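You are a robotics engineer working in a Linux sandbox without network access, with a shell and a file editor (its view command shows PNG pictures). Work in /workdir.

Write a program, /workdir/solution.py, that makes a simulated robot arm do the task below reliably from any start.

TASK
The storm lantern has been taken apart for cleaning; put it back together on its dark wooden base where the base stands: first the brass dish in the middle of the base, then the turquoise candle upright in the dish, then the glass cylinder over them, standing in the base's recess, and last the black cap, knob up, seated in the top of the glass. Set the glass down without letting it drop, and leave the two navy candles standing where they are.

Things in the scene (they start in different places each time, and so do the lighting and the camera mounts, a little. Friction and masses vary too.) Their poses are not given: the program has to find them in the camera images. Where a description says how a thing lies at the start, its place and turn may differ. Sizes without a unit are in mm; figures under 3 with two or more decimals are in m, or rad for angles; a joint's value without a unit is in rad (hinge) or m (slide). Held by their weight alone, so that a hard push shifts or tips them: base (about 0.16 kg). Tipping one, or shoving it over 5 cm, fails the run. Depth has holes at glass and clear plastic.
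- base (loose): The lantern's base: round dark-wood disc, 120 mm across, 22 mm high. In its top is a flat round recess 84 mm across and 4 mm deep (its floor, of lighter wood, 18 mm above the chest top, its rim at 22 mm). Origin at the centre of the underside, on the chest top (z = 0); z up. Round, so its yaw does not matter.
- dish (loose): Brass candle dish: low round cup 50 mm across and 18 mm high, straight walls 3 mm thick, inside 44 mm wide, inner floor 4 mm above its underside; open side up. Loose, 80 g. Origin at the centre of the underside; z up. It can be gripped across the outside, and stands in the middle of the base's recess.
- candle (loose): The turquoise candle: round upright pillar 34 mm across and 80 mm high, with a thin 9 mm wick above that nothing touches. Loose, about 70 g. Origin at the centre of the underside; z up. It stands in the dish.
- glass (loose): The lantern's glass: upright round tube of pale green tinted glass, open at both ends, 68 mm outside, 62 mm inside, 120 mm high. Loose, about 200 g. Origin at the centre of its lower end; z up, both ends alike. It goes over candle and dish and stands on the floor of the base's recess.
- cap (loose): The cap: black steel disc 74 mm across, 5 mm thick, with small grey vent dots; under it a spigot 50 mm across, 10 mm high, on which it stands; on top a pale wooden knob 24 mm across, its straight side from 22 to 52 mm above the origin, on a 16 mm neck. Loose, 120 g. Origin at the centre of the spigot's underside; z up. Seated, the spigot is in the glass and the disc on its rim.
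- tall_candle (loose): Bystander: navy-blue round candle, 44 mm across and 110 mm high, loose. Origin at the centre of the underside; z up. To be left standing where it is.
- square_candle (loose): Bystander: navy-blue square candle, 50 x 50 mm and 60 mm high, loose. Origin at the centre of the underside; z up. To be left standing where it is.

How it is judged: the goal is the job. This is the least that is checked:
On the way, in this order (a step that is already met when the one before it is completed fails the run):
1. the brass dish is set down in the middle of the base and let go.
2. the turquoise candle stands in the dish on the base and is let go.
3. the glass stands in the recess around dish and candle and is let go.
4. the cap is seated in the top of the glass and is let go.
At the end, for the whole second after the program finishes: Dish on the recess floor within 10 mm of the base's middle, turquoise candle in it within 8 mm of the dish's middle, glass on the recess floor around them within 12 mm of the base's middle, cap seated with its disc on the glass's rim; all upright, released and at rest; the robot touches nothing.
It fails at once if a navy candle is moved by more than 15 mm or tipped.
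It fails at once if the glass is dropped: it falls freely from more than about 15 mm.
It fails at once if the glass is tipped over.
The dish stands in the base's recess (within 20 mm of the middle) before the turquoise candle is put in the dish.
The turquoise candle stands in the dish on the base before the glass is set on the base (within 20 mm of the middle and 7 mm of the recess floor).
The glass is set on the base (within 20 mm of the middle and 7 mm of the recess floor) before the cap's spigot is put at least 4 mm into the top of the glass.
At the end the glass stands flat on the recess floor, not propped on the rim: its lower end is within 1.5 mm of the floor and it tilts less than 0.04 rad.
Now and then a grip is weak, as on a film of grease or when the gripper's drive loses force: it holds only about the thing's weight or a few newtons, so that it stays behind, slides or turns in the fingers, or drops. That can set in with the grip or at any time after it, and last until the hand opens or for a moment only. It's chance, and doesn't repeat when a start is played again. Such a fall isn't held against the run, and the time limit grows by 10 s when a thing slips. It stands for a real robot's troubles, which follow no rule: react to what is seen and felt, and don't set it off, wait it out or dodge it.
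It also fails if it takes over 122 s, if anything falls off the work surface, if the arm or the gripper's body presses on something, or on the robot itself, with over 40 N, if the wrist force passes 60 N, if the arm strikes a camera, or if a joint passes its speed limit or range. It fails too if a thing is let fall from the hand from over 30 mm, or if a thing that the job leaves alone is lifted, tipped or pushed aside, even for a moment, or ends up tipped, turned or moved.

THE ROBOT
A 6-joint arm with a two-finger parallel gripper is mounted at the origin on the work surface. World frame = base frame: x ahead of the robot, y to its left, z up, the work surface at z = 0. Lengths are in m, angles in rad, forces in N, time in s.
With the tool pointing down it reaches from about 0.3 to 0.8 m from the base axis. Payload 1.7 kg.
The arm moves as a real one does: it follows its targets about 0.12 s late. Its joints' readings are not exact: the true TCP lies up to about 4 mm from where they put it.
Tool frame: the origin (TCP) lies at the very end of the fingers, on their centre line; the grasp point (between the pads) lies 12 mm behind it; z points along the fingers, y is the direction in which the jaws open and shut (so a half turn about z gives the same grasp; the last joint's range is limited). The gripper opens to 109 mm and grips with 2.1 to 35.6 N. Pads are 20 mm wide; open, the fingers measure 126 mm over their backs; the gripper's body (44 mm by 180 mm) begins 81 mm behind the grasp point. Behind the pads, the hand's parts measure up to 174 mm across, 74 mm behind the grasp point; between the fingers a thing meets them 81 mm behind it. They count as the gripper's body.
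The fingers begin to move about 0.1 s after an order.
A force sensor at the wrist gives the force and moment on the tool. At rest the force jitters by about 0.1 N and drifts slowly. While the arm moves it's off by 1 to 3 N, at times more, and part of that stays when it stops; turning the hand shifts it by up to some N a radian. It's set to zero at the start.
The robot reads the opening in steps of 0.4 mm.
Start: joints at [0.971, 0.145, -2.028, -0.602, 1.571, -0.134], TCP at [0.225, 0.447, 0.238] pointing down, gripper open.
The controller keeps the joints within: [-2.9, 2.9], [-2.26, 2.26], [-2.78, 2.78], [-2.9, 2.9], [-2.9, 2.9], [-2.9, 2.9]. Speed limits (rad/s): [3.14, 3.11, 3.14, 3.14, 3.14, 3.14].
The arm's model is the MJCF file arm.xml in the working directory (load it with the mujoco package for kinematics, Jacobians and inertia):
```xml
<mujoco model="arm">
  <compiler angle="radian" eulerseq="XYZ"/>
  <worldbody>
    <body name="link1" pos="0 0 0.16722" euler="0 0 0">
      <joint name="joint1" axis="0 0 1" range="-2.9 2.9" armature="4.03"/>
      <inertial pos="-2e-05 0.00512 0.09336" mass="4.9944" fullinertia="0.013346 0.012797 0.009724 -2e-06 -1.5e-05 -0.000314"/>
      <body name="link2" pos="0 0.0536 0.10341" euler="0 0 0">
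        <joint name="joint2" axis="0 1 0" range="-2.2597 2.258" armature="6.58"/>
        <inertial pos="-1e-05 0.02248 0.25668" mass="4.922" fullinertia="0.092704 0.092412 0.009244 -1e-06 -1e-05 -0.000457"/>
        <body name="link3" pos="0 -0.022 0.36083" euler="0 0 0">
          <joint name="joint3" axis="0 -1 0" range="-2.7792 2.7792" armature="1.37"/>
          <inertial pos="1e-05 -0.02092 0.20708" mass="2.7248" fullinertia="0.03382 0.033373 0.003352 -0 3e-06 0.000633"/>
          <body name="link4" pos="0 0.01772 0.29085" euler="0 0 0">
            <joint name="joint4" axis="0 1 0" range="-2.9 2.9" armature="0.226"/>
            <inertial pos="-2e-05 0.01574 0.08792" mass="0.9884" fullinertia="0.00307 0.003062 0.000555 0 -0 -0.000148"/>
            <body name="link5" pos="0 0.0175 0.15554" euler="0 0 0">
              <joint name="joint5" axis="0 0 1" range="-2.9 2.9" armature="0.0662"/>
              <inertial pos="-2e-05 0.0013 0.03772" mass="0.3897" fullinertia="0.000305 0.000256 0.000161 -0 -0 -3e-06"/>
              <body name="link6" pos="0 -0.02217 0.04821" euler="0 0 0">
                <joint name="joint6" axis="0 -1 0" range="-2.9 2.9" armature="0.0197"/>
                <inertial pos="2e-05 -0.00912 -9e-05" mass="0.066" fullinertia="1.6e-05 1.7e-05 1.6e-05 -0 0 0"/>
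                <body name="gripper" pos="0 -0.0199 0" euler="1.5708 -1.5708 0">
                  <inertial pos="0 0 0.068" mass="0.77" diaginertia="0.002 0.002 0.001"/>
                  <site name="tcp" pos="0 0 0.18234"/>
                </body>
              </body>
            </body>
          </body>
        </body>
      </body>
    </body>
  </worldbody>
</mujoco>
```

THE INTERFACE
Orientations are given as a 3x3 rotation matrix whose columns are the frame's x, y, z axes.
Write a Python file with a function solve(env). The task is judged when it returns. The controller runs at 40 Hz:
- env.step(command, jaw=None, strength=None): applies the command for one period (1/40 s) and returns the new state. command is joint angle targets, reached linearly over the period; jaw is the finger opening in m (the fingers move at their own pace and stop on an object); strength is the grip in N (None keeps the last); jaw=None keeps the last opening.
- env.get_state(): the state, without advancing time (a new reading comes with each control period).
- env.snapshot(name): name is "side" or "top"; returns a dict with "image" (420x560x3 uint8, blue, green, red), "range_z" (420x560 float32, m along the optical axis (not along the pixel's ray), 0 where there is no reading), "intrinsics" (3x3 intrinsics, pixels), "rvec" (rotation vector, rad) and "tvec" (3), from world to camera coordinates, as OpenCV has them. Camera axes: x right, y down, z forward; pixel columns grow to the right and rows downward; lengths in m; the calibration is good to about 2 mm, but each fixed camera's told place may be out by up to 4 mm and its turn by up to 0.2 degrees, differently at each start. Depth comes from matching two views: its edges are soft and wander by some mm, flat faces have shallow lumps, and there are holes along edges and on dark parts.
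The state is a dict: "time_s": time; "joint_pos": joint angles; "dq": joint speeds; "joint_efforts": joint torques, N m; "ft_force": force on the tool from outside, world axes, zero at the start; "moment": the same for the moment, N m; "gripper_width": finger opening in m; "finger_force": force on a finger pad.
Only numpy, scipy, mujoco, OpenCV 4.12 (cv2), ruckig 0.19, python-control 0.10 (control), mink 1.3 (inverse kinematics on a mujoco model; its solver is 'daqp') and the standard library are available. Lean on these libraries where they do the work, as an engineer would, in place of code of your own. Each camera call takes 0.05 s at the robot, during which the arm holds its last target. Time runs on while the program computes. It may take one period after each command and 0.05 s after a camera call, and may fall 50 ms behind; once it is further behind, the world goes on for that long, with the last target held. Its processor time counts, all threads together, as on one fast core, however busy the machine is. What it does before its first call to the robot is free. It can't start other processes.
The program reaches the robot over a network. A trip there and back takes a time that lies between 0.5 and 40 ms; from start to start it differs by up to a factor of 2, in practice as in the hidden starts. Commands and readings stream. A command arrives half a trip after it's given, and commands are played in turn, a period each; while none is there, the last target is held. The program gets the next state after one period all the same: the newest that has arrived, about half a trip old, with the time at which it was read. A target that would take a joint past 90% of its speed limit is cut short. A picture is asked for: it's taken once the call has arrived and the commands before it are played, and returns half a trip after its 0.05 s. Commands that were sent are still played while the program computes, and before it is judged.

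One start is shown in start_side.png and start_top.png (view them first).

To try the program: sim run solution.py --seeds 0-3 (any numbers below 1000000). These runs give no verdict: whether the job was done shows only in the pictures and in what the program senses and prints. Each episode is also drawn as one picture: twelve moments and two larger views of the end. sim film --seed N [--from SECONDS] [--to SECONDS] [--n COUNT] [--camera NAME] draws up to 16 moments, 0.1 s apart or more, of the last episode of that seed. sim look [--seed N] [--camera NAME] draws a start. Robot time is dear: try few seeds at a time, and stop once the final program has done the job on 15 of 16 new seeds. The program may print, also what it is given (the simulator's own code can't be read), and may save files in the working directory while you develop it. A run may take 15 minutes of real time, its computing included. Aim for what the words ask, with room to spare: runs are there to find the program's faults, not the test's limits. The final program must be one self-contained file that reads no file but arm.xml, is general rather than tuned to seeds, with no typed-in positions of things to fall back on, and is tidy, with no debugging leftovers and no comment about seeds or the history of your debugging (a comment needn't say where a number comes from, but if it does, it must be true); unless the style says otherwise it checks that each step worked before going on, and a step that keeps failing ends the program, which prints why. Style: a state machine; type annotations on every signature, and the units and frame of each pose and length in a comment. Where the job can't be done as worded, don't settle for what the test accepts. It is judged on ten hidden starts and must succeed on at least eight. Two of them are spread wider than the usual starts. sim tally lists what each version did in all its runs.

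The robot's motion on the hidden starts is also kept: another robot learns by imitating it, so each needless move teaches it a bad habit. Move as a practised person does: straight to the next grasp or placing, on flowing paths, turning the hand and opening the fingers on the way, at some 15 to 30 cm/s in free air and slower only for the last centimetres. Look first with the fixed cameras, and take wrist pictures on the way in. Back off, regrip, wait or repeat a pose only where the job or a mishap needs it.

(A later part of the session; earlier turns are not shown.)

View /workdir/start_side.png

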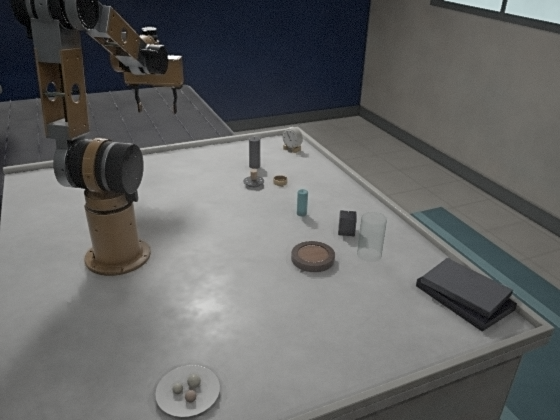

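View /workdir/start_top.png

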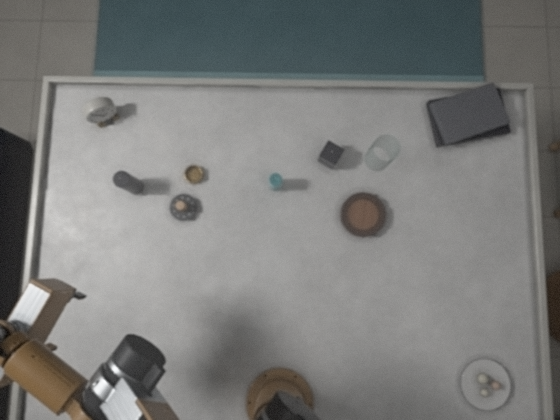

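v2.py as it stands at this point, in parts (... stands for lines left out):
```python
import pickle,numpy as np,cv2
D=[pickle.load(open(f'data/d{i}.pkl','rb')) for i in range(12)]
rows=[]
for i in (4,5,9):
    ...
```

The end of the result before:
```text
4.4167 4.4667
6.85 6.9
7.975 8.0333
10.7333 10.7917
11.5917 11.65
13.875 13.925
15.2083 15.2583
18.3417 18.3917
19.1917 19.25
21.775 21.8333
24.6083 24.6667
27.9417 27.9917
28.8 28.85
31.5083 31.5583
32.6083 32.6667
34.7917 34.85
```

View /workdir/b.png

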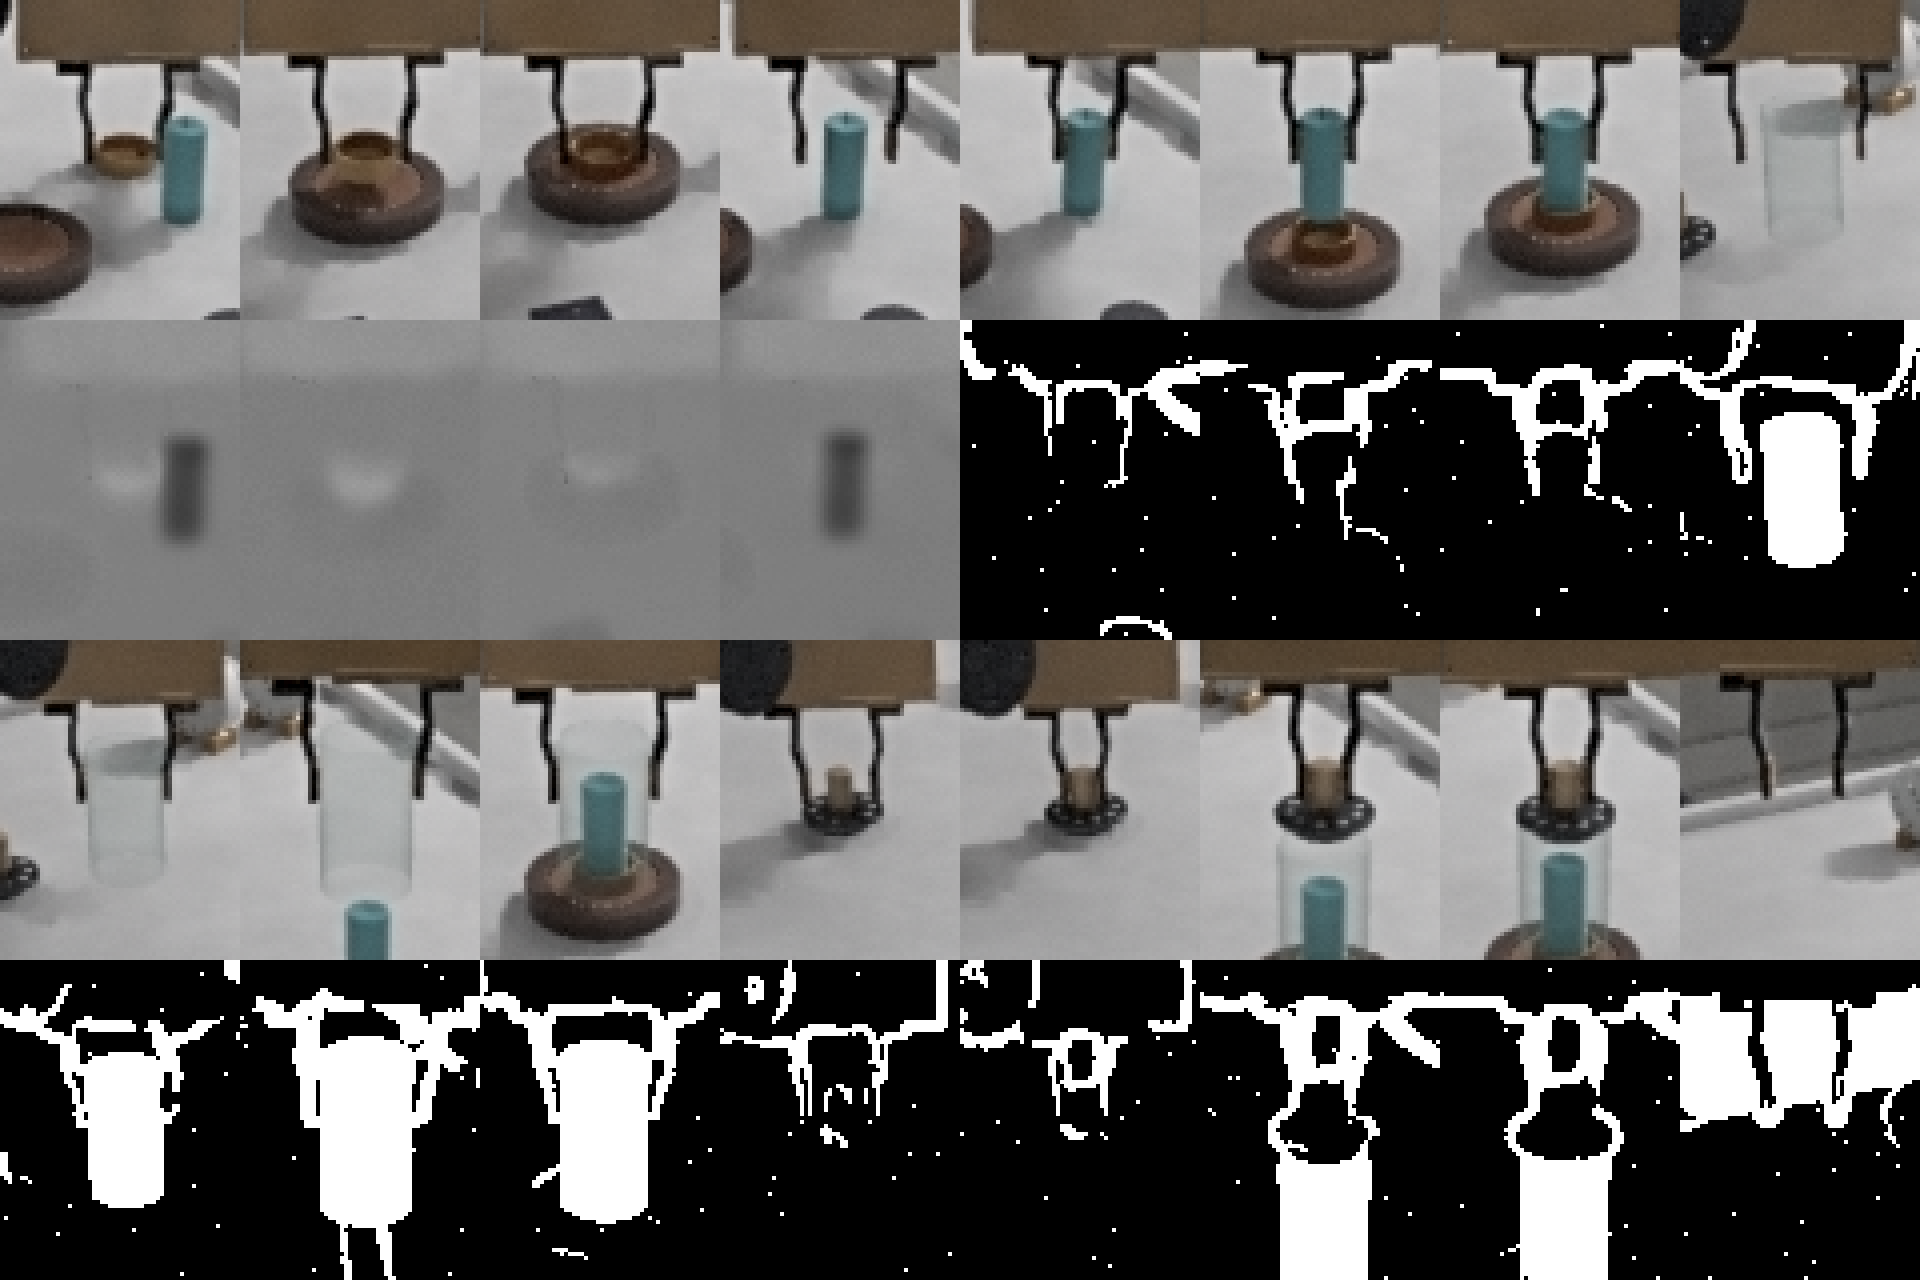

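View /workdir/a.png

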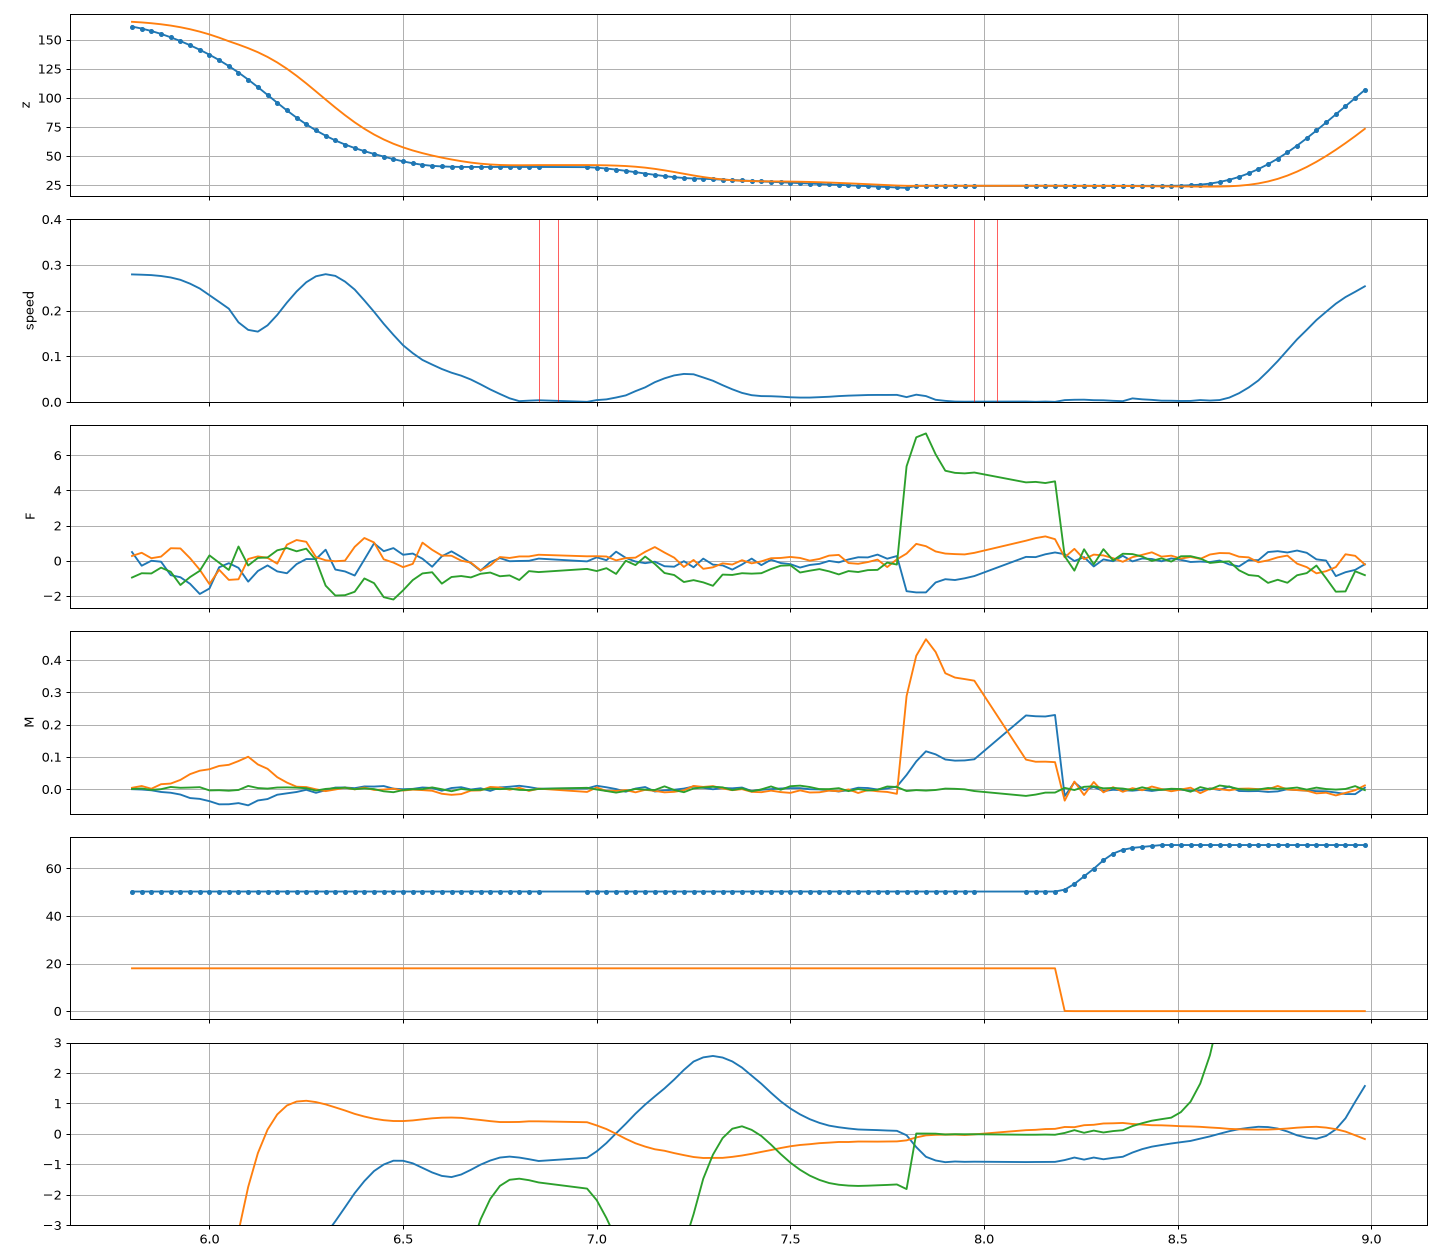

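```bash
cd /workdir; python - <<'E'
s=open('solution.py').read()
a=s.index('def arch(');
head=s[:a]
head=head.replace('''        return points[first[count > 1]] + UP * 0.009  # a wick is too thin to show in depth''','''        tops = points[first[count > 1]] + UP * 0.009  # a wick is too thin to show in depth
        return np.c_[tops, np.full(len(tops), 0.003)]''').replace('"""Tops (n x 3, m, world frame) of everything on the table but the known things."""','"""Columns (rows of x, y, top, radius; m, world frame) for all but the known things."""')
head=head.replace('''    jacobian: Array  # m/rad, of the TCP
''','''    jacobian: Array  # m/rad, of the TCP, world frame
''')
a=head.index('    def sight(');b=head.index('# ------------------------------------------------------------------------------------ motion')
head=head[:a]+'''    def sight(self, view: View, name: str, covers: list[Array]) -> bool | None:
        """Look for a thing, or the arm's foot, where it is believed to be and take in the find.

        Tells whether it is there; None if the place is hidden.
        """
        if name == "foot":
            shape, position, matrix = FOOT, np.zeros(3), np.zeros((3, len(self.mean)))
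        else:
            shape, (position, matrix) = SHAPES[name], self.locate(name, view.hand)
        middle = position + UP * np.mean(shape.band)
        error = self.camera_error(view, middle)
        slope = (view.project(middle + 0.001 * np.eye(3)) - view.project(middle)).T / 0.001  # px/m
        matrix = slope @ (matrix + error)
        fit = view.fit(shape, position + error @ self.mean, matrix @ self.covariance @ matrix.T, covers)
        if fit is None:
            print(f"    sight {view.name} {name} hidden")  # DEV
            return None
        noise = fit.covariance + np.eye(2) * VAGUENESS.get((view.name, name), 0.15) ** 2
        if name == self.held:
            smear = slope @ view.velocity * 0.02  # px, from doubt about the picture's moment
            noise += np.outer(smear, smear)
        ok = fit.support >= 0.3 * fit.visible and self.update(fit.shift, matrix, noise, 5.0)
        print(f"    sight {view.name} {name}", fit.shift.round(2), np.sqrt(np.diag(fit.covariance)).round(2), round(fit.support, 2), round(fit.visible, 2), ok)  # DEV
        if not ok and fit.visible < 0.7: return None  # DEV
        return ok


'''+head[b:]
head=head.replace('''    support: float  # share of the whole outline that lies on a matching edge
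''','''    visible: float  # share of the outline that nothing hides
    support: float  # share of the outline that lies on a matching edge
''').replace("return Fit(shift, covariance, float(weight.sum() / total))","return Fit(shift, np.linalg.inv(normal)[:2, :2], len(pixels) / total, weight.sum() / total)").replace("        covariance = np.linalg.inv(normal)[:2, :2] + np.eye(2) * 0.15 ** 2\n","")
head=head.replace("position: Array, reach: int, covers","position: Array, doubt: Array, covers").replace('"""Find a shape within `reach` px of where `position` (m, world frame) puts it.','"""Find a shape near `position` (m, world frame), whose image has covariance `doubt` (px^2).')
head=head.replace('''        shifts = np.mgrid[-reach:reach + 1, -reach:reach + 1].reshape(2, -1).T
''','''        shifts = np.mgrid[-20:21, -20:21].reshape(2, -1).T
        shifts = shifts[(shifts @ np.linalg.inv(doubt + np.eye(2)) * shifts).sum(axis=1) <= 9]
''')
head=head.replace('''    def __init__(self, name: str, shot: dict[str, Any]) -> None:
        self.name = name
''','''    def __init__(self, name: str, shot: dict[str, Any], hand: Hand, velocity: Array) -> None:
        self.name = name
        self.hand = hand  # when the picture was taken
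        self.velocity = velocity  # m/s, of the TCP, world frame
''')
head=head.replace('''"warm": 0.0, "hole": -0.15}
''','''"warm": 0.0, "hole": -0.15}
# px, extra doubt about outlines that shading or an unknown size distorts.
VAGUENESS = {("side", "dish"): 1.5, ("side", "foot"): 0.4, ("top", "foot"): 0.3,
             ("side", "cap"): 0.3, ("top", "dish"): 0.25}
''')
tail='''def progress(path: Array) -> Array:
    """Share of a path's horizontal travel done at each of its points (m, world frame)."""
    travel = np.r_[0, np.cumsum(np.linalg.norm(np.diff(path[:, :2], axis=0), axis=1))]
    return travel / travel[-1] if travel[-1] > 1e-4 else np.linspace(0, 1, len(path))


def arch(start: Array, goal: Array, heights: Array) -> Array:
    """Path (n x 3, m, world frame): straight up, over on rounded corners, straight down.

    Its two ends are vertical below the two `heights` (m).
    """
    feet = np.array([np.r_[end[:2], max(end[2], z)] for end, z in zip((start, goal), heights)])
    distance = np.linalg.norm(goal[:2] - start[:2])
    rise = np.full(2, min(0.04, 0.5 * distance))
    rise[feet[:, 2].argmax()] *= 0.75
    if heights[0] < start[2] - 0.03:  # already in free air
        rise[0] = 0.0
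    tops = feet + np.outer(rise, UP)
    span = tops[1] - tops[0]
    cut = span * min(0.5, 0.13 / max(np.linalg.norm(span), 1e-6))
    t = np.linspace(0, 1, 24)[:, None]
    corners = [(1 - t) ** 2 * a + 2 * t * (1 - t) * b + t ** 2 * c
               for a, b, c in ((feet[0], tops[0], tops[0] + cut), (tops[1] - cut, tops[1], feet[1]))]
    path = resample(np.vstack([start, *corners, goal]), 0.002)
    reach = np.hypot(path[:, 0], path[:, 1])
    nearest = reach.argmin()
    shortfall = min(INNER_REACH, reach[0], reach[-1]) - reach[nearest]
    if shortfall > 0.002:  # bow away from the arm's own column
        bow = np.sin(np.pi * progress(path))
        path[:, :2] += np.outer(bow, path[nearest, :2] / reach[nearest]) * shortfall * 1.1
    return path


def gaps(columns: Array, points: Array, yaws: Array, opening: float, load: tuple[float, float]) -> Array:
    """Least gap (m) between the columns and the hand at each TCP pose (m, rad, world frame).

    Columns are rows of x, y, top and radius (m, world frame). `load` is the radius of a carried
    thing and how far it hangs below the TCP (m).
    """
    offset = columns[None, :, :3] - points[:, None]
    cos, sin = np.cos(yaws)[:, None], np.sin(yaws)[:, None]
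    along = abs(offset[..., 0] * cos + offset[..., 1] * sin)
    across = abs(offset[..., 1] * cos - offset[..., 0] * sin)

    def box(length: float, width: float, bottom: float, rounding: float = 0.0) -> Array:
        """Gap to an upright box of these half sizes whose bottom is that far above the TCP (m)."""
        aside = np.hypot(np.maximum(along - length, 0), np.maximum(across - width, 0))
        return np.maximum(aside - rounding - columns[:, 3], bottom - offset[..., 2])

    parts = (box(opening / 2 + 0.009, 0.010, 0.0), box(opening / 2 + 0.016, 0.012, 0.03),
             box(0.090, 0.022, 0.086), box(0.0, 0.0, -load[1], load[0]))
    return np.min(parts, axis=(0, 2), initial=1.0)


def pace(path: Array, turned: Array, top_speed: float, end_speed: float) -> Array:
    """Fractional indices into a path (m), one per control period, within the limits of speed.

    `turned` is the hand's angle (rad) along the path; the speeds are in m/s.
    """
    step = np.maximum(np.linalg.norm(np.diff(path, axis=0), axis=1), 1e-7)
    length = np.r_[0, np.cumsum(step)]
    heading = np.gradient(path, length, axis=0)
    bend = uniform_filter1d(np.linalg.norm(np.gradient(heading, length, axis=0), axis=1), 5)
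    speed = np.minimum(top_speed, np.sqrt(CORNERING / np.maximum(bend, 1e-6)))
    speed = np.minimum(speed, TURN_RATE / np.maximum(abs(np.gradient(turned, length)), 1e-6))
    speed = np.where(length > length[-1] - 0.012, np.minimum(speed, NEAR_SPEED), speed)
    speed[0], speed[-1] = 0.0, end_speed
    for i in range(1, len(speed)):
        speed[i] = min(speed[i], np.sqrt(speed[i - 1] ** 2 + 2 * ACCELERATION * step[i - 1]))
    for i in range(len(speed) - 2, -1, -1):
        speed[i] = min(speed[i], np.sqrt(speed[i + 1] ** 2 + 2 * ACCELERATION * step[i]))
    times = np.r_[0, np.cumsum(2 * step / (speed[1:] + speed[:-1]))]
    ticks = np.arange(-1, np.ceil(times[-1] / DT) + (1 if end_speed else 3)) * DT
    return uniform_filter1d(np.interp(ticks, times, np.arange(len(path))), 5, mode="nearest")


class Outcome(Enum):
    """How a move ended."""

    ARRIVED = auto()
    TOUCHED = auto()  # the hand or its load met something
    LOST = auto()  # the load is no longer between the fingers


class Arm:
    """The robot: kinematics, the command stream and the latest readings."""

    def __init__(self, env: Any) -> None:
        self.env = env
        self.model = mujoco.MjModel.from_xml_path("arm.xml")
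        self.data = mujoco.MjData(self.model)
        self.solver = mink.Configuration(self.model)
        self.task = mink.FrameTask("tcp", "site", position_cost=1.0, orientation_cost=0.3)
        self.state = env.get_state()
        self.command = np.array(self.state["joint_pos"])  # rad
        hand = self.hand()
        self.position, self.rotation = hand.position, hand.rotation  # commanded; m, world frame
        self.opening = float(self.state["gripper_width"])  # m, commanded
        self.load_width = 0.0  # m, of the thing between the fingers; 0 if there is none
        self.wrenches: deque[Array] = deque(maxlen=12)  # recent force (N) and moment (N m), world axes
        self.record()

    @property
    def yaw(self) -> float:
        """Commanded heading of the jaws (rad, world frame)."""
        return float(np.arctan2(self.rotation[1, 1], self.rotation[0, 1]))

    @property
    def lost(self) -> bool:
        """Whether the fingers have shut further than their load allows."""
        return self.state["gripper_width"] < self.load_width - 0.005

    def record(self) -> None:
        """Keep the wrist sensor's latest reading."""
        self.wrenches.append(np.r_[self.state["ft_force"], self.state["moment"]])

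    def hand(self, joints: Array | None = None) -> Hand:
        """The tool's pose at the given joint angles (rad), by default those last read."""
        self.data.qpos[:] = self.state["joint_pos"] if joints is None else joints
        mujoco.mj_kinematics(self.model, self.data)
        mujoco.mj_comPos(self.model, self.data)
        site = self.data.site("tcp")
        jacobian = np.zeros((3, 6))
        mujoco.mj_jacSite(self.model, self.data, jacobian, None, site.id)
        return Hand(site.xpos.copy(), site.xmat.reshape(3, 3).copy(), jacobian)

    def skeleton(self, joints: Array) -> Array:
        """Points (m, world frame) along the arm, from its shoulder to the TCP."""
        tip = self.hand(joints).position
        return resample(np.vstack([self.data.xpos[2:], tip]), 0.03)

    def joints_for(self, position: Array, rotation: Array) -> Array:
        """Joint angles (rad) in the arm's present posture for a TCP pose (m, world frame)."""
        guess = self.command.copy()
        swing = np.arctan2(position[1], position[0]) - np.arctan2(self.position[1], self.position[0])
        guess[[0, 5]] += swing
        self.solver.update(guess)
        self.task.set_target(mink.SE3.from_rotation_and_translation(mink.SO3.from_matrix(rotation), position))
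        for _ in range(20):
            change = mink.solve_ik(self.solver, [self.task], 1.0, "daqp", damping=1e-6, limits=[])
            self.solver.integrate_inplace(change / max(1.0, abs(change).max() / 0.4), 1.0)
            if abs(change).max() < 5e-3:
                break
        return self.solver.q

    def step(self, position: Array | None = None, rotation: Array | None = None,
             opening: float | None = None, strength: float | None = None) -> None:
        """One control period towards a TCP pose (m, world frame); None keeps the last value."""
        if position is not None:
            rotation = self.rotation if rotation is None else rotation
            self.command = self.joints_for(position, rotation)
            self.position, self.rotation = position, rotation
        if opening is not None:
            self.opening = opening
        self.state = self.env.step(self.command, jaw=opening, strength=strength)
        self.record()

    def wait(self, done: Callable[[], bool], timeout: float) -> bool:
        """Hold still until a condition is met or `timeout` (s) has passed."""
        deadline = self.state["time_s"] + timeout
        while not done() and self.state["time_s"] < deadline:
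            self.step()
        return done()

    def follow(self, path: Array, rotation: Array, top_speed: float, end_speed: float = 0.0,
               opening: float | None = None, open_above: float = 0.0) -> Outcome:
        """Run along a path (m, world frame), turning to `rotation` as it travels sideways.

        The jaws go to `opening` (m) once the TCP has been above `open_above` (m).
        """
        first = self.rotation
        turn = Rotation.from_matrix(rotation @ first.T).as_rotvec()
        share = ease(progress(path))
        indices = pace(path, share * np.linalg.norm(turn), top_speed, end_speed)
        table = np.c_[path, share].T
        outcome, clock, rate = Outcome.ARRIVED, 0.0, 1.0
        while clock < len(indices) and rate > 0:
            index = np.interp(clock, np.arange(len(indices)), indices)
            *point, turned = (np.interp(index, np.arange(len(path)), row) for row in table)
            self.step(np.array(point), Rotation.from_rotvec(turn * turned).as_matrix() @ first,
                      opening if self.hand().position[2] > open_above else None)
            if np.linalg.norm(self.wrenches[-1][:3]) > BUMP_FORCE and clock > 12:
                self.step(self.hand().position)
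                return Outcome.TOUCHED
            if self.lost:
                outcome = Outcome.LOST
            if outcome is Outcome.LOST:
                rate -= 0.125  # brake along the path
            clock += rate
        return outcome

    def feel_down(self, goal: Array, slow_z: float, touch_z: float) -> tuple[Outcome, Array]:
        """Lower the TCP towards `goal` (m, world frame) until the load meets something.

        The speed drops at the heights `slow_z` and `touch_z` (m). Also returns the contact's
        force (N) and moment (N m), world axes.
        """
        start, speed = self.position, ENTRY_SPEED
        for tick in count(1):
            z = self.position[2]
            limit = min(np.sqrt(floor ** 2 + ACCELERATION * max(z - level, 0))
                        for floor, level in ((ENTRY_SPEED, slow_z), (TOUCH_SPEED, touch_z)))
            speed = min(limit, 0.16, speed + ACCELERATION * DT)
            across = start[:2] + (goal - start)[:2] * ease(tick / 7)
            self.step(np.r_[across, max(z - speed * DT, goal[2])])
            rest = np.median(list(self.wrenches)[:-3], axis=0)
            here = self.hand().position
            if self.lost:
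                return Outcome.LOST, np.zeros(6)
            if self.wrenches[-1][2] - rest[2] > TOUCH_FORCE + 15 * speed:
                self.step(np.r_[across, here[2]])
                return Outcome.TOUCHED, self.wrenches[-1] - rest
            if z <= goal[2]:
                return Outcome.ARRIVED, np.zeros(6)

    def look(self, camera: str) -> View:
        """Take a picture, with the hand's pose at that moment."""
        shot = self.env.snapshot(camera)
        before, self.state = self.state, self.env.get_state()
        span = max(self.state["time_s"] - before["time_s"], 1e-3)
        share = np.clip(1 - 0.05 / span, 0, 1)  # it is taken 0.05 s before the call returns
        hand = self.hand(before["joint_pos"] * (1 - share) + self.state["joint_pos"] * share)
        return View(camera, shot, hand, hand.jacobian @ before["dq"])


# ------------------------------------------------------------------------------ state machine

class State(Enum):
    """The states of the job."""

    SURVEY = auto()
    REACH = auto()
    GRIP = auto()
    CARRY = auto()
    SEAT = auto()
    RELEASE = auto()
    RECOVER = auto()
    WITHDRAW = auto()
    DONE = auto()
    FAILED = auto()


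class Job:
    """The assembly as a state machine: each state's method acts and returns the next state."""

    def __init__(self, env: Any) -> None:
        self.belief = Belief()
        self.arm = Arm(env)
        self.scenery = np.zeros((0, 4))  # columns: x, y, top, radius (m, world frame)
        self.index = 0  # into STEPS
        self.place_yaw = 0.0  # rad, world frame
        self.mishaps: Counter[str] = Counter()

    @property
    def step(self) -> Step:
        """The step in hand."""
        return STEPS[self.index]

    def run(self) -> None:
        """Run the states until the job is done or has failed."""
        actions = {State.SURVEY: self.survey, State.REACH: self.reach, State.GRIP: self.grip,
                   State.CARRY: self.carry, State.SEAT: self.seat, State.RELEASE: self.release,
                   State.RECOVER: self.recover, State.WITHDRAW: self.withdraw}
        state = State.SURVEY
        while state in actions:
            print(f"{self.arm.state['time_s']:.2f} {state.name} {self.step.part}")  # DEV
            state = actions[state]()

    # -- helpers

    def say(self, text: str) -> None:
        """Print a line with the time."""
        print(f"[{self.arm.state['time_s']:6.2f} s] {text}")

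    def fail(self, reason: str) -> State:
        """End the job and say why."""
        self.say(f"giving up: {reason}")
        return State.FAILED

    def mishap(self, what: str) -> State:
        """Count a failed try at the present step; too many end the job."""
        self.mishaps[self.step.part] += 1
        if self.mishaps[self.step.part] > MAX_MISHAPS:
            return self.fail(f"{what}, and the {self.step.part} step keeps failing")
        self.say(what)
        return State.RECOVER

    def place_of(self, name: str) -> Array:
        """A thing's believed position (m, world frame)."""
        return self.belief.locate(name, self.arm.hand())[0]

    def told(self, point: Array, rotation: Array) -> Array:
        """The TCP target (m, world frame) that brings the true TCP to `point`."""
        hand = self.arm.hand(self.arm.joints_for(point, rotation))
        return point - self.belief.arm_error(hand) @ self.belief.mean

    def seat_of(self, step: Step) -> Array:
        """Where a part belongs (m, world frame); the glass shares its play with the recess."""
        middle = self.belief[step.target]
        if step.part == "glass":
            middle = 0.6 * middle + 0.4 * self.belief["base"]
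        return np.r_[middle[:2], step.seat_z]

    def hand_for(self, origin: Array, rotation: Array) -> Array:
        """The TCP target that brings the held part's origin to `origin` (m, world frame)."""
        return self.told(origin - rotation @ self.belief[self.step.part], rotation)

    def see(self, view: View, name: str) -> bool | None:
        """Whether a view shows a thing where it is believed to be; None if it is hidden."""
        hand, half = view.hand, self.arm.state["gripper_width"] / 2
        covers = [hand.position + np.array(list(product((-0.013, 0.013), ys, (0.003, -0.095)))) @ hand.rotation.T
                  for ys in ((half - 0.003, half + 0.018), (0.003 - half, -0.018 - half))]
        if name != "glass":
            for other, shape in SHAPES.items():
                place = self.belief.locate(other, hand)[0]
                stacked = np.linalg.norm(place[:2] - self.belief.locate(name, hand)[0][:2]) < 0.03
                if stacked and other != "glass" and list(SHAPES).index(other) > list(SHAPES).index(name):
                    covers.append(np.vstack([place + ring(12) * (shape.radius + 0.003) + UP * z for z in shape.band]))
        return self.belief.sight(view, name, covers)

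    def columns(self, *without: str) -> Array:
        """Everything that stands on the table, as rows of x, y, top, radius (m, world frame)."""
        rows = [np.r_[self.belief[name] + UP * shape.height, shape.radius]
                for name, shape in SHAPES.items() if name not in without]
        return np.vstack([self.scenery, *rows])

    def near(self, point: Array) -> list[str]:
        """The things that stand on or under a point (m, world frame)."""
        return [name for name in SHAPES if np.linalg.norm(self.place_of(name)[:2] - point[:2]) < 0.03]

    def crowding(self, point: Array, yaws: Array, opening: float, *without: str) -> Array:
        """Cost of each heading (rad) at a TCP point (m, world frame): tight room, wrist limit."""
        room = gaps(self.columns(*without, *self.near(point)), np.tile(point, (len(yaws), 1)), yaws, opening, (0.0, 0.0))
        wrist = self.arm.joints_for(point, pointing_down(self.arm.yaw))[5] - (yaws - self.arm.yaw)
        return (np.maximum(0.028 - room, 0) / 0.008) ** 2 + 100.0 * (abs(wrist) > 2.7)

    def choose_yaws(self, grasp: Array, opening: float) -> tuple[float, float]:
        """Headings (rad) to pick at `grasp` (m, world frame) and to place: roomy, least turning."""
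        step = self.step
        yaws = self.arm.yaw + np.radians(np.arange(-150, 151, 5))
        at_pick = self.crowding(grasp, yaws, opening) + abs(yaws - self.arm.yaw)
        at_place = self.crowding(self.seat_of(step) + UP * step.grip_z, yaws, step.width + RELEASE_GAP, step.part)
        cost = at_pick[:, None] + at_place + 1.5 * abs(yaws - yaws[:, None])
        pick, place = np.unravel_index(cost.argmin(), cost.shape)
        print("    yaws", np.degrees(yaws[[pick, place]]), cost.min())  # DEV
        return yaws[pick], yaws[place]

    def route(self, goal: Array, yaw: float, heights: tuple[float, float], opening: float) -> Array:
        """The lowest arch (m, world frame) to a TCP pose that clears everything on the way."""
        start, held = self.arm.position, self.belief.held
        load = (0.0, 0.0)
        if held:  # leave room for the part to slide down in the fingers
            load = (SHAPES[held].radius, max(self.step.grip_z, SHAPES[held].height - 0.025))
        ends = [name for name in self.near(start) + self.near(goal) if name != held]
        others = [name for name in SHAPES if name not in ends]
        columns = np.vstack([self.columns(held, *ends) + [0, 0, 0.020, 0.022],
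                             self.columns(*others)[len(self.scenery):] + [0, 0, 0.006, 0.012]])
        turn = (yaw - self.arm.yaw + np.pi) % (2 * np.pi) - np.pi
        levels = np.array(heights)
        for _ in range(30):
            path = arch(start, goal, levels)
            share = progress(path)[::4]
            room = gaps(columns, path[::4], self.arm.yaw + turn * ease(share), opening, load)
            room[(share < 1e-4) | (share > 1 - 1e-4)] = 1.0
            if room.min() >= 0:
                break
            where = share[room < 0].mean()
            lift = 0.01 * np.array([1 - where, where]) / max(where, 1 - where)
            levels = np.maximum(levels, [start[2] - 0.03, goal[2]]) + lift
        return path

    def top_under(self, point: Array) -> float:
        """Height (m) of the highest thing at a point (m, world frame)."""
        return max([self.place_of(name)[2] + SHAPES[name].height for name in self.near(point)], default=0.0)

    def take_in(self, layout: Layout, names: list[str]) -> list[str]:
        """Find the named parts anew on the table; returns those that were not found."""
        missing = []
        found = layout.find()
        for name in names:
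            if found[name] is not None:
                error = self.belief.camera_error(layout.view, found[name]) @ self.belief.mean
                self.belief.assign(name, (found[name] - error) * [1, 1, 0], None, np.array([0.008, 0.008, 0.0002]))
            if found[name] is None or not self.see(layout.view, name):
                missing.append(name)
        return missing

    # -- states

    def survey(self) -> State:
        """Calibrate both cameras on the table and the arm's foot, and find everything."""
        top, side = self.arm.look("top"), self.arm.look("side")
        for view in (top, side):
            self.belief.level(view)
            self.belief.sight(view, "foot", [])
        layout = Layout(top)
        missing = self.take_in(layout, list(SHAPES))
        if missing:
            self.mishaps["survey"] += 1
            if self.mishaps["survey"] > MAX_MISHAPS:
                return self.fail(f"cannot find: {', '.join(missing)}")
            return State.SURVEY
        for name in SHAPES:
            self.see(side, name)
        self.scenery = layout.obstacles({name: self.belief[name] for name in SHAPES})
        return State.REACH

    def reach(self) -> State:
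        """Bring the open fingers around the part, and check the last step from above."""
        arm, step = self.arm, self.step
        opening = step.width + APPROACH_GAP
        grasp = self.belief[step.part] + UP * step.grip_z
        yaw, self.place_yaw = self.choose_yaws(grasp, opening)
        rotation = pointing_down(yaw)
        leave = self.top_under(arm.position) + 0.004
        path = self.route(self.told(grasp, rotation), yaw, (leave, self.top_under(grasp) + 0.012),
                          max(opening, arm.opening))
        if arm.follow(path, rotation, FREE_SPEED, opening=opening, open_above=leave) is Outcome.TOUCHED:
            return self.mishap(f"the hand met something on its way to the {step.part}")
        if self.index > 0:
            last = STEPS[self.index - 1].part
            if self.see(arm.look("top"), last) is False:
                return self.mishap(f"the {last} is not where it was put")
        return State.GRIP

    def grip(self) -> State:
        """Shut the fingers and check by their opening that they hold the part."""
        arm, step = self.arm, self.step
        arm.wait(lambda: np.linalg.norm(arm.hand().position - arm.position) < 0.006, 0.4)
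        arm.step(opening=0.0, strength=step.strength)
        arm.wait(lambda: arm.state["finger_force"] > 0.5 * step.strength, 0.7)
        arm.step()
        print("    grip", arm.state["gripper_width"], arm.state["finger_force"], (arm.hand().position - arm.position) * 1e3)  # DEV
        if abs(arm.state["gripper_width"] - step.width) > 0.005:
            return self.mishap(f"the fingers did not shut on the {step.part} as they should")
        arm.load_width = step.width
        self.belief.grip(step.part, arm.hand())
        self.see(arm.look("side"), step.part)
        return State.CARRY

    def carry(self) -> State:
        """Lift the part, bring it over its seat and see how it hangs in the fingers."""
        arm, step = self.arm, self.step
        rotation = pointing_down(self.place_yaw)
        goal = self.hand_for(np.r_[self.seat_of(step)[:2], step.entry_z + HOVER], rotation)
        clear = arm.position[2] + SHAPES[step.part].height - step.grip_z  # a part left behind is not dragged
        path = self.route(goal, self.place_yaw, (clear, goal[2] + 0.005), step.width)
        outcome = arm.follow(path, rotation, CARRY_SPEED, ENTRY_SPEED)
        if outcome is Outcome.LOST:
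            return self.mishap(f"the {step.part} slipped out of the fingers")
        self.check_hold()
        if outcome is Outcome.TOUCHED and np.linalg.norm((arm.position - goal)[:2]) > 0.01:
            return self.fail(f"the {step.part} ran into something")
        return State.SEAT

    def check_hold(self) -> bool:
        """See where the held part is; if it is not where it was gripped, look lower down."""
        step, view = self.step, self.arm.look("side")
        self.belief.loosen(step.part, np.array([0.0005, 0.0, 0.002]))
        seen = self.see(view, step.part)
        if seen is False:
            self.belief.loosen(step.part, np.array([0.003, 0.0, 0.3 * (SHAPES[step.part].height - step.grip_z)]))
            seen = self.see(view, step.part)
        print("    hold", self.belief[step.part] * 1e3, "arm", self.belief.arm_error(view.hand) @ self.belief.mean * 1e3, view.velocity)  # DEV
        return bool(seen)

    def seat(self) -> State:
        """Lower the part until it rests; if it lands on a rim, feel which way to move it."""
        arm, step, belief = self.arm, self.step, self.belief
        for _ in range(MAX_NUDGES):
            goal = self.hand_for(self.seat_of(step), arm.rotation)
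            doubt = belief.doubt(step.part, arm.hand())[2]
            outcome, wrench = arm.feel_down(goal - UP * (0.004 + 2 * doubt), goal[2] + 0.025 + 2 * doubt,
                                            goal[2] + 0.003 + 2 * doubt)
            if outcome is Outcome.LOST:
                return self.mishap(f"the {step.part} slipped out of the fingers")
            above = self.place_of(step.part)[2] - step.seat_z
            print("    seat", outcome.name, f"above {above * 1e3:.1f} doubt {doubt * 1e3:.1f}", wrench, (arm.hand().position - goal) * 1e3)  # DEV
            if above > SEAT_TOLERANCE:
                self.check_hold()
                above = self.place_of(step.part)[2] - step.seat_z
            if above <= SEAT_TOLERANCE + 2 * doubt:
                if outcome is Outcome.TOUCHED:
                    position, matrix = belief.locate(step.part, arm.hand())
                    belief.update(step.seat_z - position[2:], matrix[2:], np.eye(1) * 0.0006 ** 2)
                else:
                    belief.loosen(step.part, UP * 0.005)
                return State.RELEASE
            self.say(f"the {step.part} landed {above * 1000:.0f} mm above its seat; moving it over")
            self.nudge(wrench, above)
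        return self.fail(f"the {step.part} does not go into its seat")

    def nudge(self, wrench: Array, above: float) -> None:
        """Lift the part off a rim `above` (m) its seat and shift it as the contact suggests."""
        arm, step = self.arm, self.step
        force, moment = wrench[:3], wrench[3:]
        drop = SENSOR_TO_TCP + self.belief[step.part][2]  # m, from the sensor down to the contact
        contact = np.array([-moment[1] - drop * force[0], moment[0] - drop * force[1], 0.0])
        around_peg = step.part == "glass" and above > 0.010
        off = contact / max(np.linalg.norm(contact), 1e-9) * (-1 if around_peg else 1)
        shift = off * 0.8 * step.play
        print("    nudge", contact / force[2] * 1e3, shift * 1e3)  # DEV
        self.belief.mean[self.belief.slots[step.part]] += arm.rotation.T @ shift
        self.belief.loosen(step.part, np.array([0.002, 0.002, 0.0]))
        arm.follow(resample(np.array([arm.position, arm.position + [0, 0, 0.007]]), 0.001), arm.rotation, NEAR_SPEED)
        arm.follow(resample(np.array([arm.position, arm.position - shift]), 0.001), arm.rotation, NEAR_SPEED)

    def let_go(self) -> None:
        """Open the fingers clear of whatever they hold."""
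        arm = self.arm
        opening = self.step.width + RELEASE_GAP
        if self.belief.held:
            self.belief.release(arm.hand())
        arm.load_width = 0.0
        arm.step(opening=max(opening, arm.opening))
        arm.wait(lambda: arm.state["gripper_width"] > opening - 0.7 * RELEASE_GAP, 0.8)

    def release(self) -> State:
        """Let go of the seated part and check that it stands where it should."""
        step = self.step
        self.let_go()
        self.belief.update(step.seat_z - self.belief[step.part][2:], self.belief.rows(step.part, UP[None]), np.eye(1) * 0.0005 ** 2)
        if self.see(self.arm.look("side"), step.part) is False and step.part != "dish":
            return self.mishap(f"the {step.part} did not stay in its seat")
        off = np.linalg.norm((self.belief[step.part] - self.belief[step.target])[:2])
        self.say(f"the {step.part} is set down, {off * 1000:.1f} mm from the middle of the {step.target}")
        if step is STEPS[-1]:
            return State.WITHDRAW
        self.index += 1
        return State.REACH

    def withdraw(self) -> State:
        """Lift the hand off the lantern and check the whole of it."""
        arm = self.arm
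        arm.follow(resample(np.array([arm.position, arm.position + UP * 0.08]), 0.002), arm.rotation, FREE_SPEED)
        view = arm.look("side")
        for name in ("candle", "glass", "cap"):
            if self.see(view, name) is False:
                return self.mishap(f"the {name} is not in its place")
        self.say("the lantern is assembled")
        print({n: (self.belief[n] - self.belief["base"]) * 1e3 for n in SHAPES}, self.belief["base"])  # DEV
        return State.DONE

    def stand_aside(self, points: list[Array]) -> None:
        """Move the empty hand to the nearest place that leaves points (m, world frame) in top view."""
        arm = self.arm
        eye = self.top_eye
        lines = np.vstack([resample(np.array([point, eye]), 0.03) for point in points])
        here = np.arctan2(arm.position[1], arm.position[0])
        best, best_cost = arm.position, np.inf
        for bearing in np.arange(-1.4, 1.41, 0.2):
            spot = np.array([0.42 * np.cos(bearing), 0.42 * np.sin(bearing), 0.22])
            joints = arm.joints_for(spot, pointing_down(arm.yaw))
            room = cdist(arm.skeleton(joints), lines).min()
            cost = abs(bearing - here) + 100 * max(0.17 - room, 0) + 100 * (abs(joints[5]) > 2.7)
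            if cost < best_cost:
                best, best_cost = spot, cost
        leave = max(self.top_under(arm.position), arm.position[2] + 0.03)
        arm.follow(self.route(best, arm.yaw, (leave, 0.0), arm.opening), pointing_down(arm.yaw), FREE_SPEED)
        arm.wait(lambda: abs(arm.state["dq"]).max() < 0.1, 0.5)

    def recover(self) -> State:
        """Open the hand, look at the table again and go on with the first part that is not seated."""
        arm, step = self.arm, self.step
        self.let_go()
        last = self.belief[step.part] * [1, 1, 0]
        self.stand_aside([last, self.belief["base"]])
        layout = Layout(arm.look("top"))
        arm.look("side")  # DEV
        if self.take_in(layout, [step.part]):
            return self.fail(f"cannot find the {step.part} standing")
        return State.REACH


def solve(env: Any) -> None:
    """Assemble the lantern."""
    Job(env).run()
'''
head=head.replace("from dataclasses import dataclass\n","from collections import Counter, deque\nfrom dataclasses import dataclass\n").replace("from typing","from itertools import count, product\nfrom typing").replace("from scipy.spatial.transform","from scipy.spatial.distance import cdist\nfrom scipy.spatial.transform")
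head=head.replace("_, first, count = ","_, first, hits = ").replace("first[count > 1]","first[hits > 1]").replace("def ring(count: int)","def ring(number: int)").replace("Points (count x 3)","Points (number x 3)").replace("count, endpoint=False)\n    return np.c_[np.cos(angle), np.sin(angle), np.zeros(count)]","number, endpoint=False)\n    return np.c_[np.cos(angle), np.sin(angle), np.zeros(number)]")
a=head.index('FREE_SPEED =');b=head.index('def pointing_down')
head=head[:a]+'''FREE_SPEED = 0.28  # m/s
CARRY_SPEED = 0.23  # m/s
NEAR_SPEED = 0.09  # m/s, in the last centimetre of a move
ENTRY_SPEED = 0.04  # m/s, while a part goes into its seat
TOUCH_SPEED = 0.018  # m/s, while feeling for the seat's floor
ACCELERATION = 0.9  # m/s^2, along a path
CORNERING = 1.4  # m/s^2, across a path
TURN_RATE = 1.5  # rad/s, of the hand
INNER_REACH = 0.34  # m, from the arm's axis; paths stay outside it
TOUCH_FORCE = 1.8  # N, rise that tells of a touch
BUMP_FORCE = 14.0  # N, stops a free move
SENSOR_TO_TCP = 0.182  # m, along the tool's z axis
APPROACH_GAP = 0.028  # m, jaws wider than the part on the way in
RELEASE_GAP = 0.018  # m, jaws wider than the part on letting go
HOVER = 0.016  # m, above its entry height, where a carried part is looked at
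SEAT_TOLERANCE = 0.0025  # m
MAX_MISHAPS = 4  # per step
MAX_NUDGES = 5


'''+head[b:]
head=head.replace('''    def update(self, residual''','''    def doubt(self, name: str, hand: Hand) -> Array:
        """Standard deviations (m, world frame) of a thing's position."""
        matrix = self.locate(name, hand)[1]
        return np.sqrt(np.diag(matrix @ self.covariance @ matrix.T))

    def update(self, residual''')
tail=tail.replace("        layout = Layout(top)\n","        self.top_eye = top.eye\n        layout = Layout(top)\n")
open('solution.py','w').write(head+tail)
E
cat > fake.py <<'E'
"""Offline: replay saved start pictures with an ideal lagging arm, to check survey, planning and timing."""
import pickle,sys,time,numpy as np,io,contextlib
import solution as S
np.set_printoptions(suppress=True,precision=3,linewidth=170)
class Env:
    def __init__(s,d): s.d=d;s.st=dict(d['state']);s.n={'top':0,'side':0}
    def get_state(s): return s.st
    def snapshot(s,n): s.n[n]+=1;return s.d[n][(s.n[n]-1)%4]
    def step(s,c,jaw=None,strength=None): s.st=dict(s.st,joint_pos=np.array(c),time_s=s.st['time_s']+.025);return s.st
if __name__=='__main__':
  for i in range(12):
    J=S.Job(Env(pickle.load(open(f'data/d{i}.pkl','rb'))));print('--',i)
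    t=time.process_time();r=J.survey();print(r,time.process_time()-t,len(J.scenery),J.belief['top']*1e3,J.belief['side']*1e3)
    t=time.process_time();J.reach();print(time.process_time()-t,J.arm.state['time_s'],J.arm.command, (J.arm.hand().position-J.arm.position)*1e3)
E
OMP_NUM_THREADS=1 python fake.py | grep -v "True$"; python - <<'E'
import sys;sys.path.insert(0,'/workdir')
import os;os.chdir('/workdir')
from fake import *
a=S.Arm(Env(pickle.load(open('data/d0.pkl','rb'))));print(a.command,a.yaw)
print(a.joints_for(a.position,S.pointing_down(a.yaw+.3)));print(a.joints_for(np.array([.5,0,.238]),S.pointing_down(a.yaw)))
E
```

```text
-- 0
State.REACH 0.565714464 462 [ 2.352  0.775  2.612  0.905 -1.043 -1.031] [ 0.698 -2.255 -0.345  0.95   1.787  0.367]
    yaws [-26.688 -26.688] 0.0
0.21408406699999993 1.8749999999999973 [ 0.35   0.804 -2.303 -1.536  1.571 -0.755] [-0. -0.  0.]
-- 1
    sight top dish [-0.93 -1.66] [0.34 0.4 ] 0.29 1.0 False
State.SURVEY 0.37733423700000035 0 [-1.947  2.09   1.181  2.201  1.896 -0.416] [ 0.601  0.528 -0.936 -1.34   0.032 -0.434]
    yaws [-26.689 -26.689] 0.0
0.13375496300000034 2.9499999999999935 [-0.04   1.033 -1.422 -0.884  1.571 -1.145] [-0.  0. -0.]
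-- 2
State.REACH 0.37519564900000013 506 [ 0.446 -0.215  1.168 -1.761 -0.275  0.599] [ 0.221  0.961 -1.259 -2.582 -0.893 -0.679]
    yaws [-26.688 -26.688] 0.0
0.1844849780000004 3.7999999999999905 [-0.611  1.006 -1.497 -0.932  1.571 -1.716] [-0.  0.  0.]
-- 3
State.REACH 0.4324548180000001 467 [ 0.966  0.139  1.117 -0.263 -1.413 -1.25 ] [ 2.816  2.606 -0.483  0.701 -2.168 -0.766]
    yaws [-26.688 -26.688] 0.0
0.26998118099999946 3.424999999999992 [-0.531  0.838 -2.051 -1.318  1.571 -1.636] [-0.  0. -0.]
-- 4
State.REACH 0.4469169750000006 504 [-0.736  1.406 -2.928  1.598 -0.014 -1.687] [ 0.276 -0.946 -1.929  0.54   1.466  1.276]
    yaws [-26.688 -26.688] 0.0
0.18022435900000033 3.1749999999999927 [-0.169  1.033 -1.421 -0.884  1.571 -1.274] [-0.  0.  0.]
-- 5
State.REACH 0.3742651669999999 474 [-1.338  0.376  0.072 -0.652  0.076  0.062] [ 0.711  2.337  1.228 -0.194 -1.755 -0.664]
    yaws [-46.69 -46.69] 0.34906585039886584
0.14955152099999935 2.6749999999999945 [-0.264  0.806 -2.41  -1.645  1.571 -1.02 ] [-0.  0.  0.]
-- 6
State.REACH 0.38639463700000043 514 [ 0.17   0.199 -1.718  0.535  0.669 -1.073] [-0.594 -0.516  1.645  1.243  0.412  1.436]
    yaws [-51.687 -51.687] 0.4520689267673374
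0.21892606100000034 3.4749999999999917 [-0.693  0.812 -2.204 -1.445  1.571 -1.362] [-0.  0.  0.]
-- 7
State.REACH 0.38315195000000024 517 [-1.031 -1.424  2.884 -1.264  0.643 -0.053] [ 0.126 -1.671 -0.933 -1.626  0.581  0.4  ]
    yaws [-71.689 -71.689] 0.7927168472036669
0.18121684599999988 2.4499999999999953 [ 0.132  0.831 -2.083 -1.344  1.571 -0.187] [-0. -0.  0.]
-- 8
State.REACH 0.3250851239999992 468 [-0.707 -0.722 -0.719 -0.385 -1.766  0.082] [-0.933  0.863 -0.158 -0.127 -0.56   0.743]
    yaws [3.312 3.312] 0.5235987755982988
0.1943443810000005 3.92499999999999 [-0.905  0.901 -1.81  -1.14   1.571 -2.534] [-0.  0. -0.]
-- 9
State.REACH 0.40434214999999973 496 [ 2.662  1.217 -0.953  0.158 -1.717 -1.806] [-1.172  0.711 -2.495  1.962  0.838  2.656]
    yaws [-61.688 -61.688] 0.6121080883656259
0.17438892700000075 3.0249999999999932 [-0.314  0.856 -1.974 -1.259  1.571 -0.808] [-0.  0. -0.]
-- 10
State.REACH 0.3677125369999992 498 [-2.055 -0.3    1.659 -0.59   1.897  0.81 ] [-0.285 -0.371  1.22   1.033 -0.392 -0.54 ]
    yaws [-26.688 -26.688] 0.0
0.25183922900000155 2.199999999999996 [ 0.583  0.835 -2.065 -1.329  1.571 -0.522] [-0. -0.  0.]
-- 11
State.REACH 0.34521913200000043 517 [ 0.871 -0.508 -0.055  1.799 -0.286 -0.036] [-1.838  2.275 -0.526  1.925  0.984  1.666]
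    yaws [-26.688 -26.688] 0.0
0.1335794830000001 2.5999999999999948 [-0.004  0.871 -1.915 -1.215  1.571 -1.109] [-0.  0.  0.]
[ 0.971  0.146 -2.029 -0.602  1.571 -0.134] -0.46578692933773025
[ 0.971  0.145 -2.031 -0.606  1.571 -0.434]
[-0.134  0.146 -2.029 -0.604  1.571 -1.239]
```

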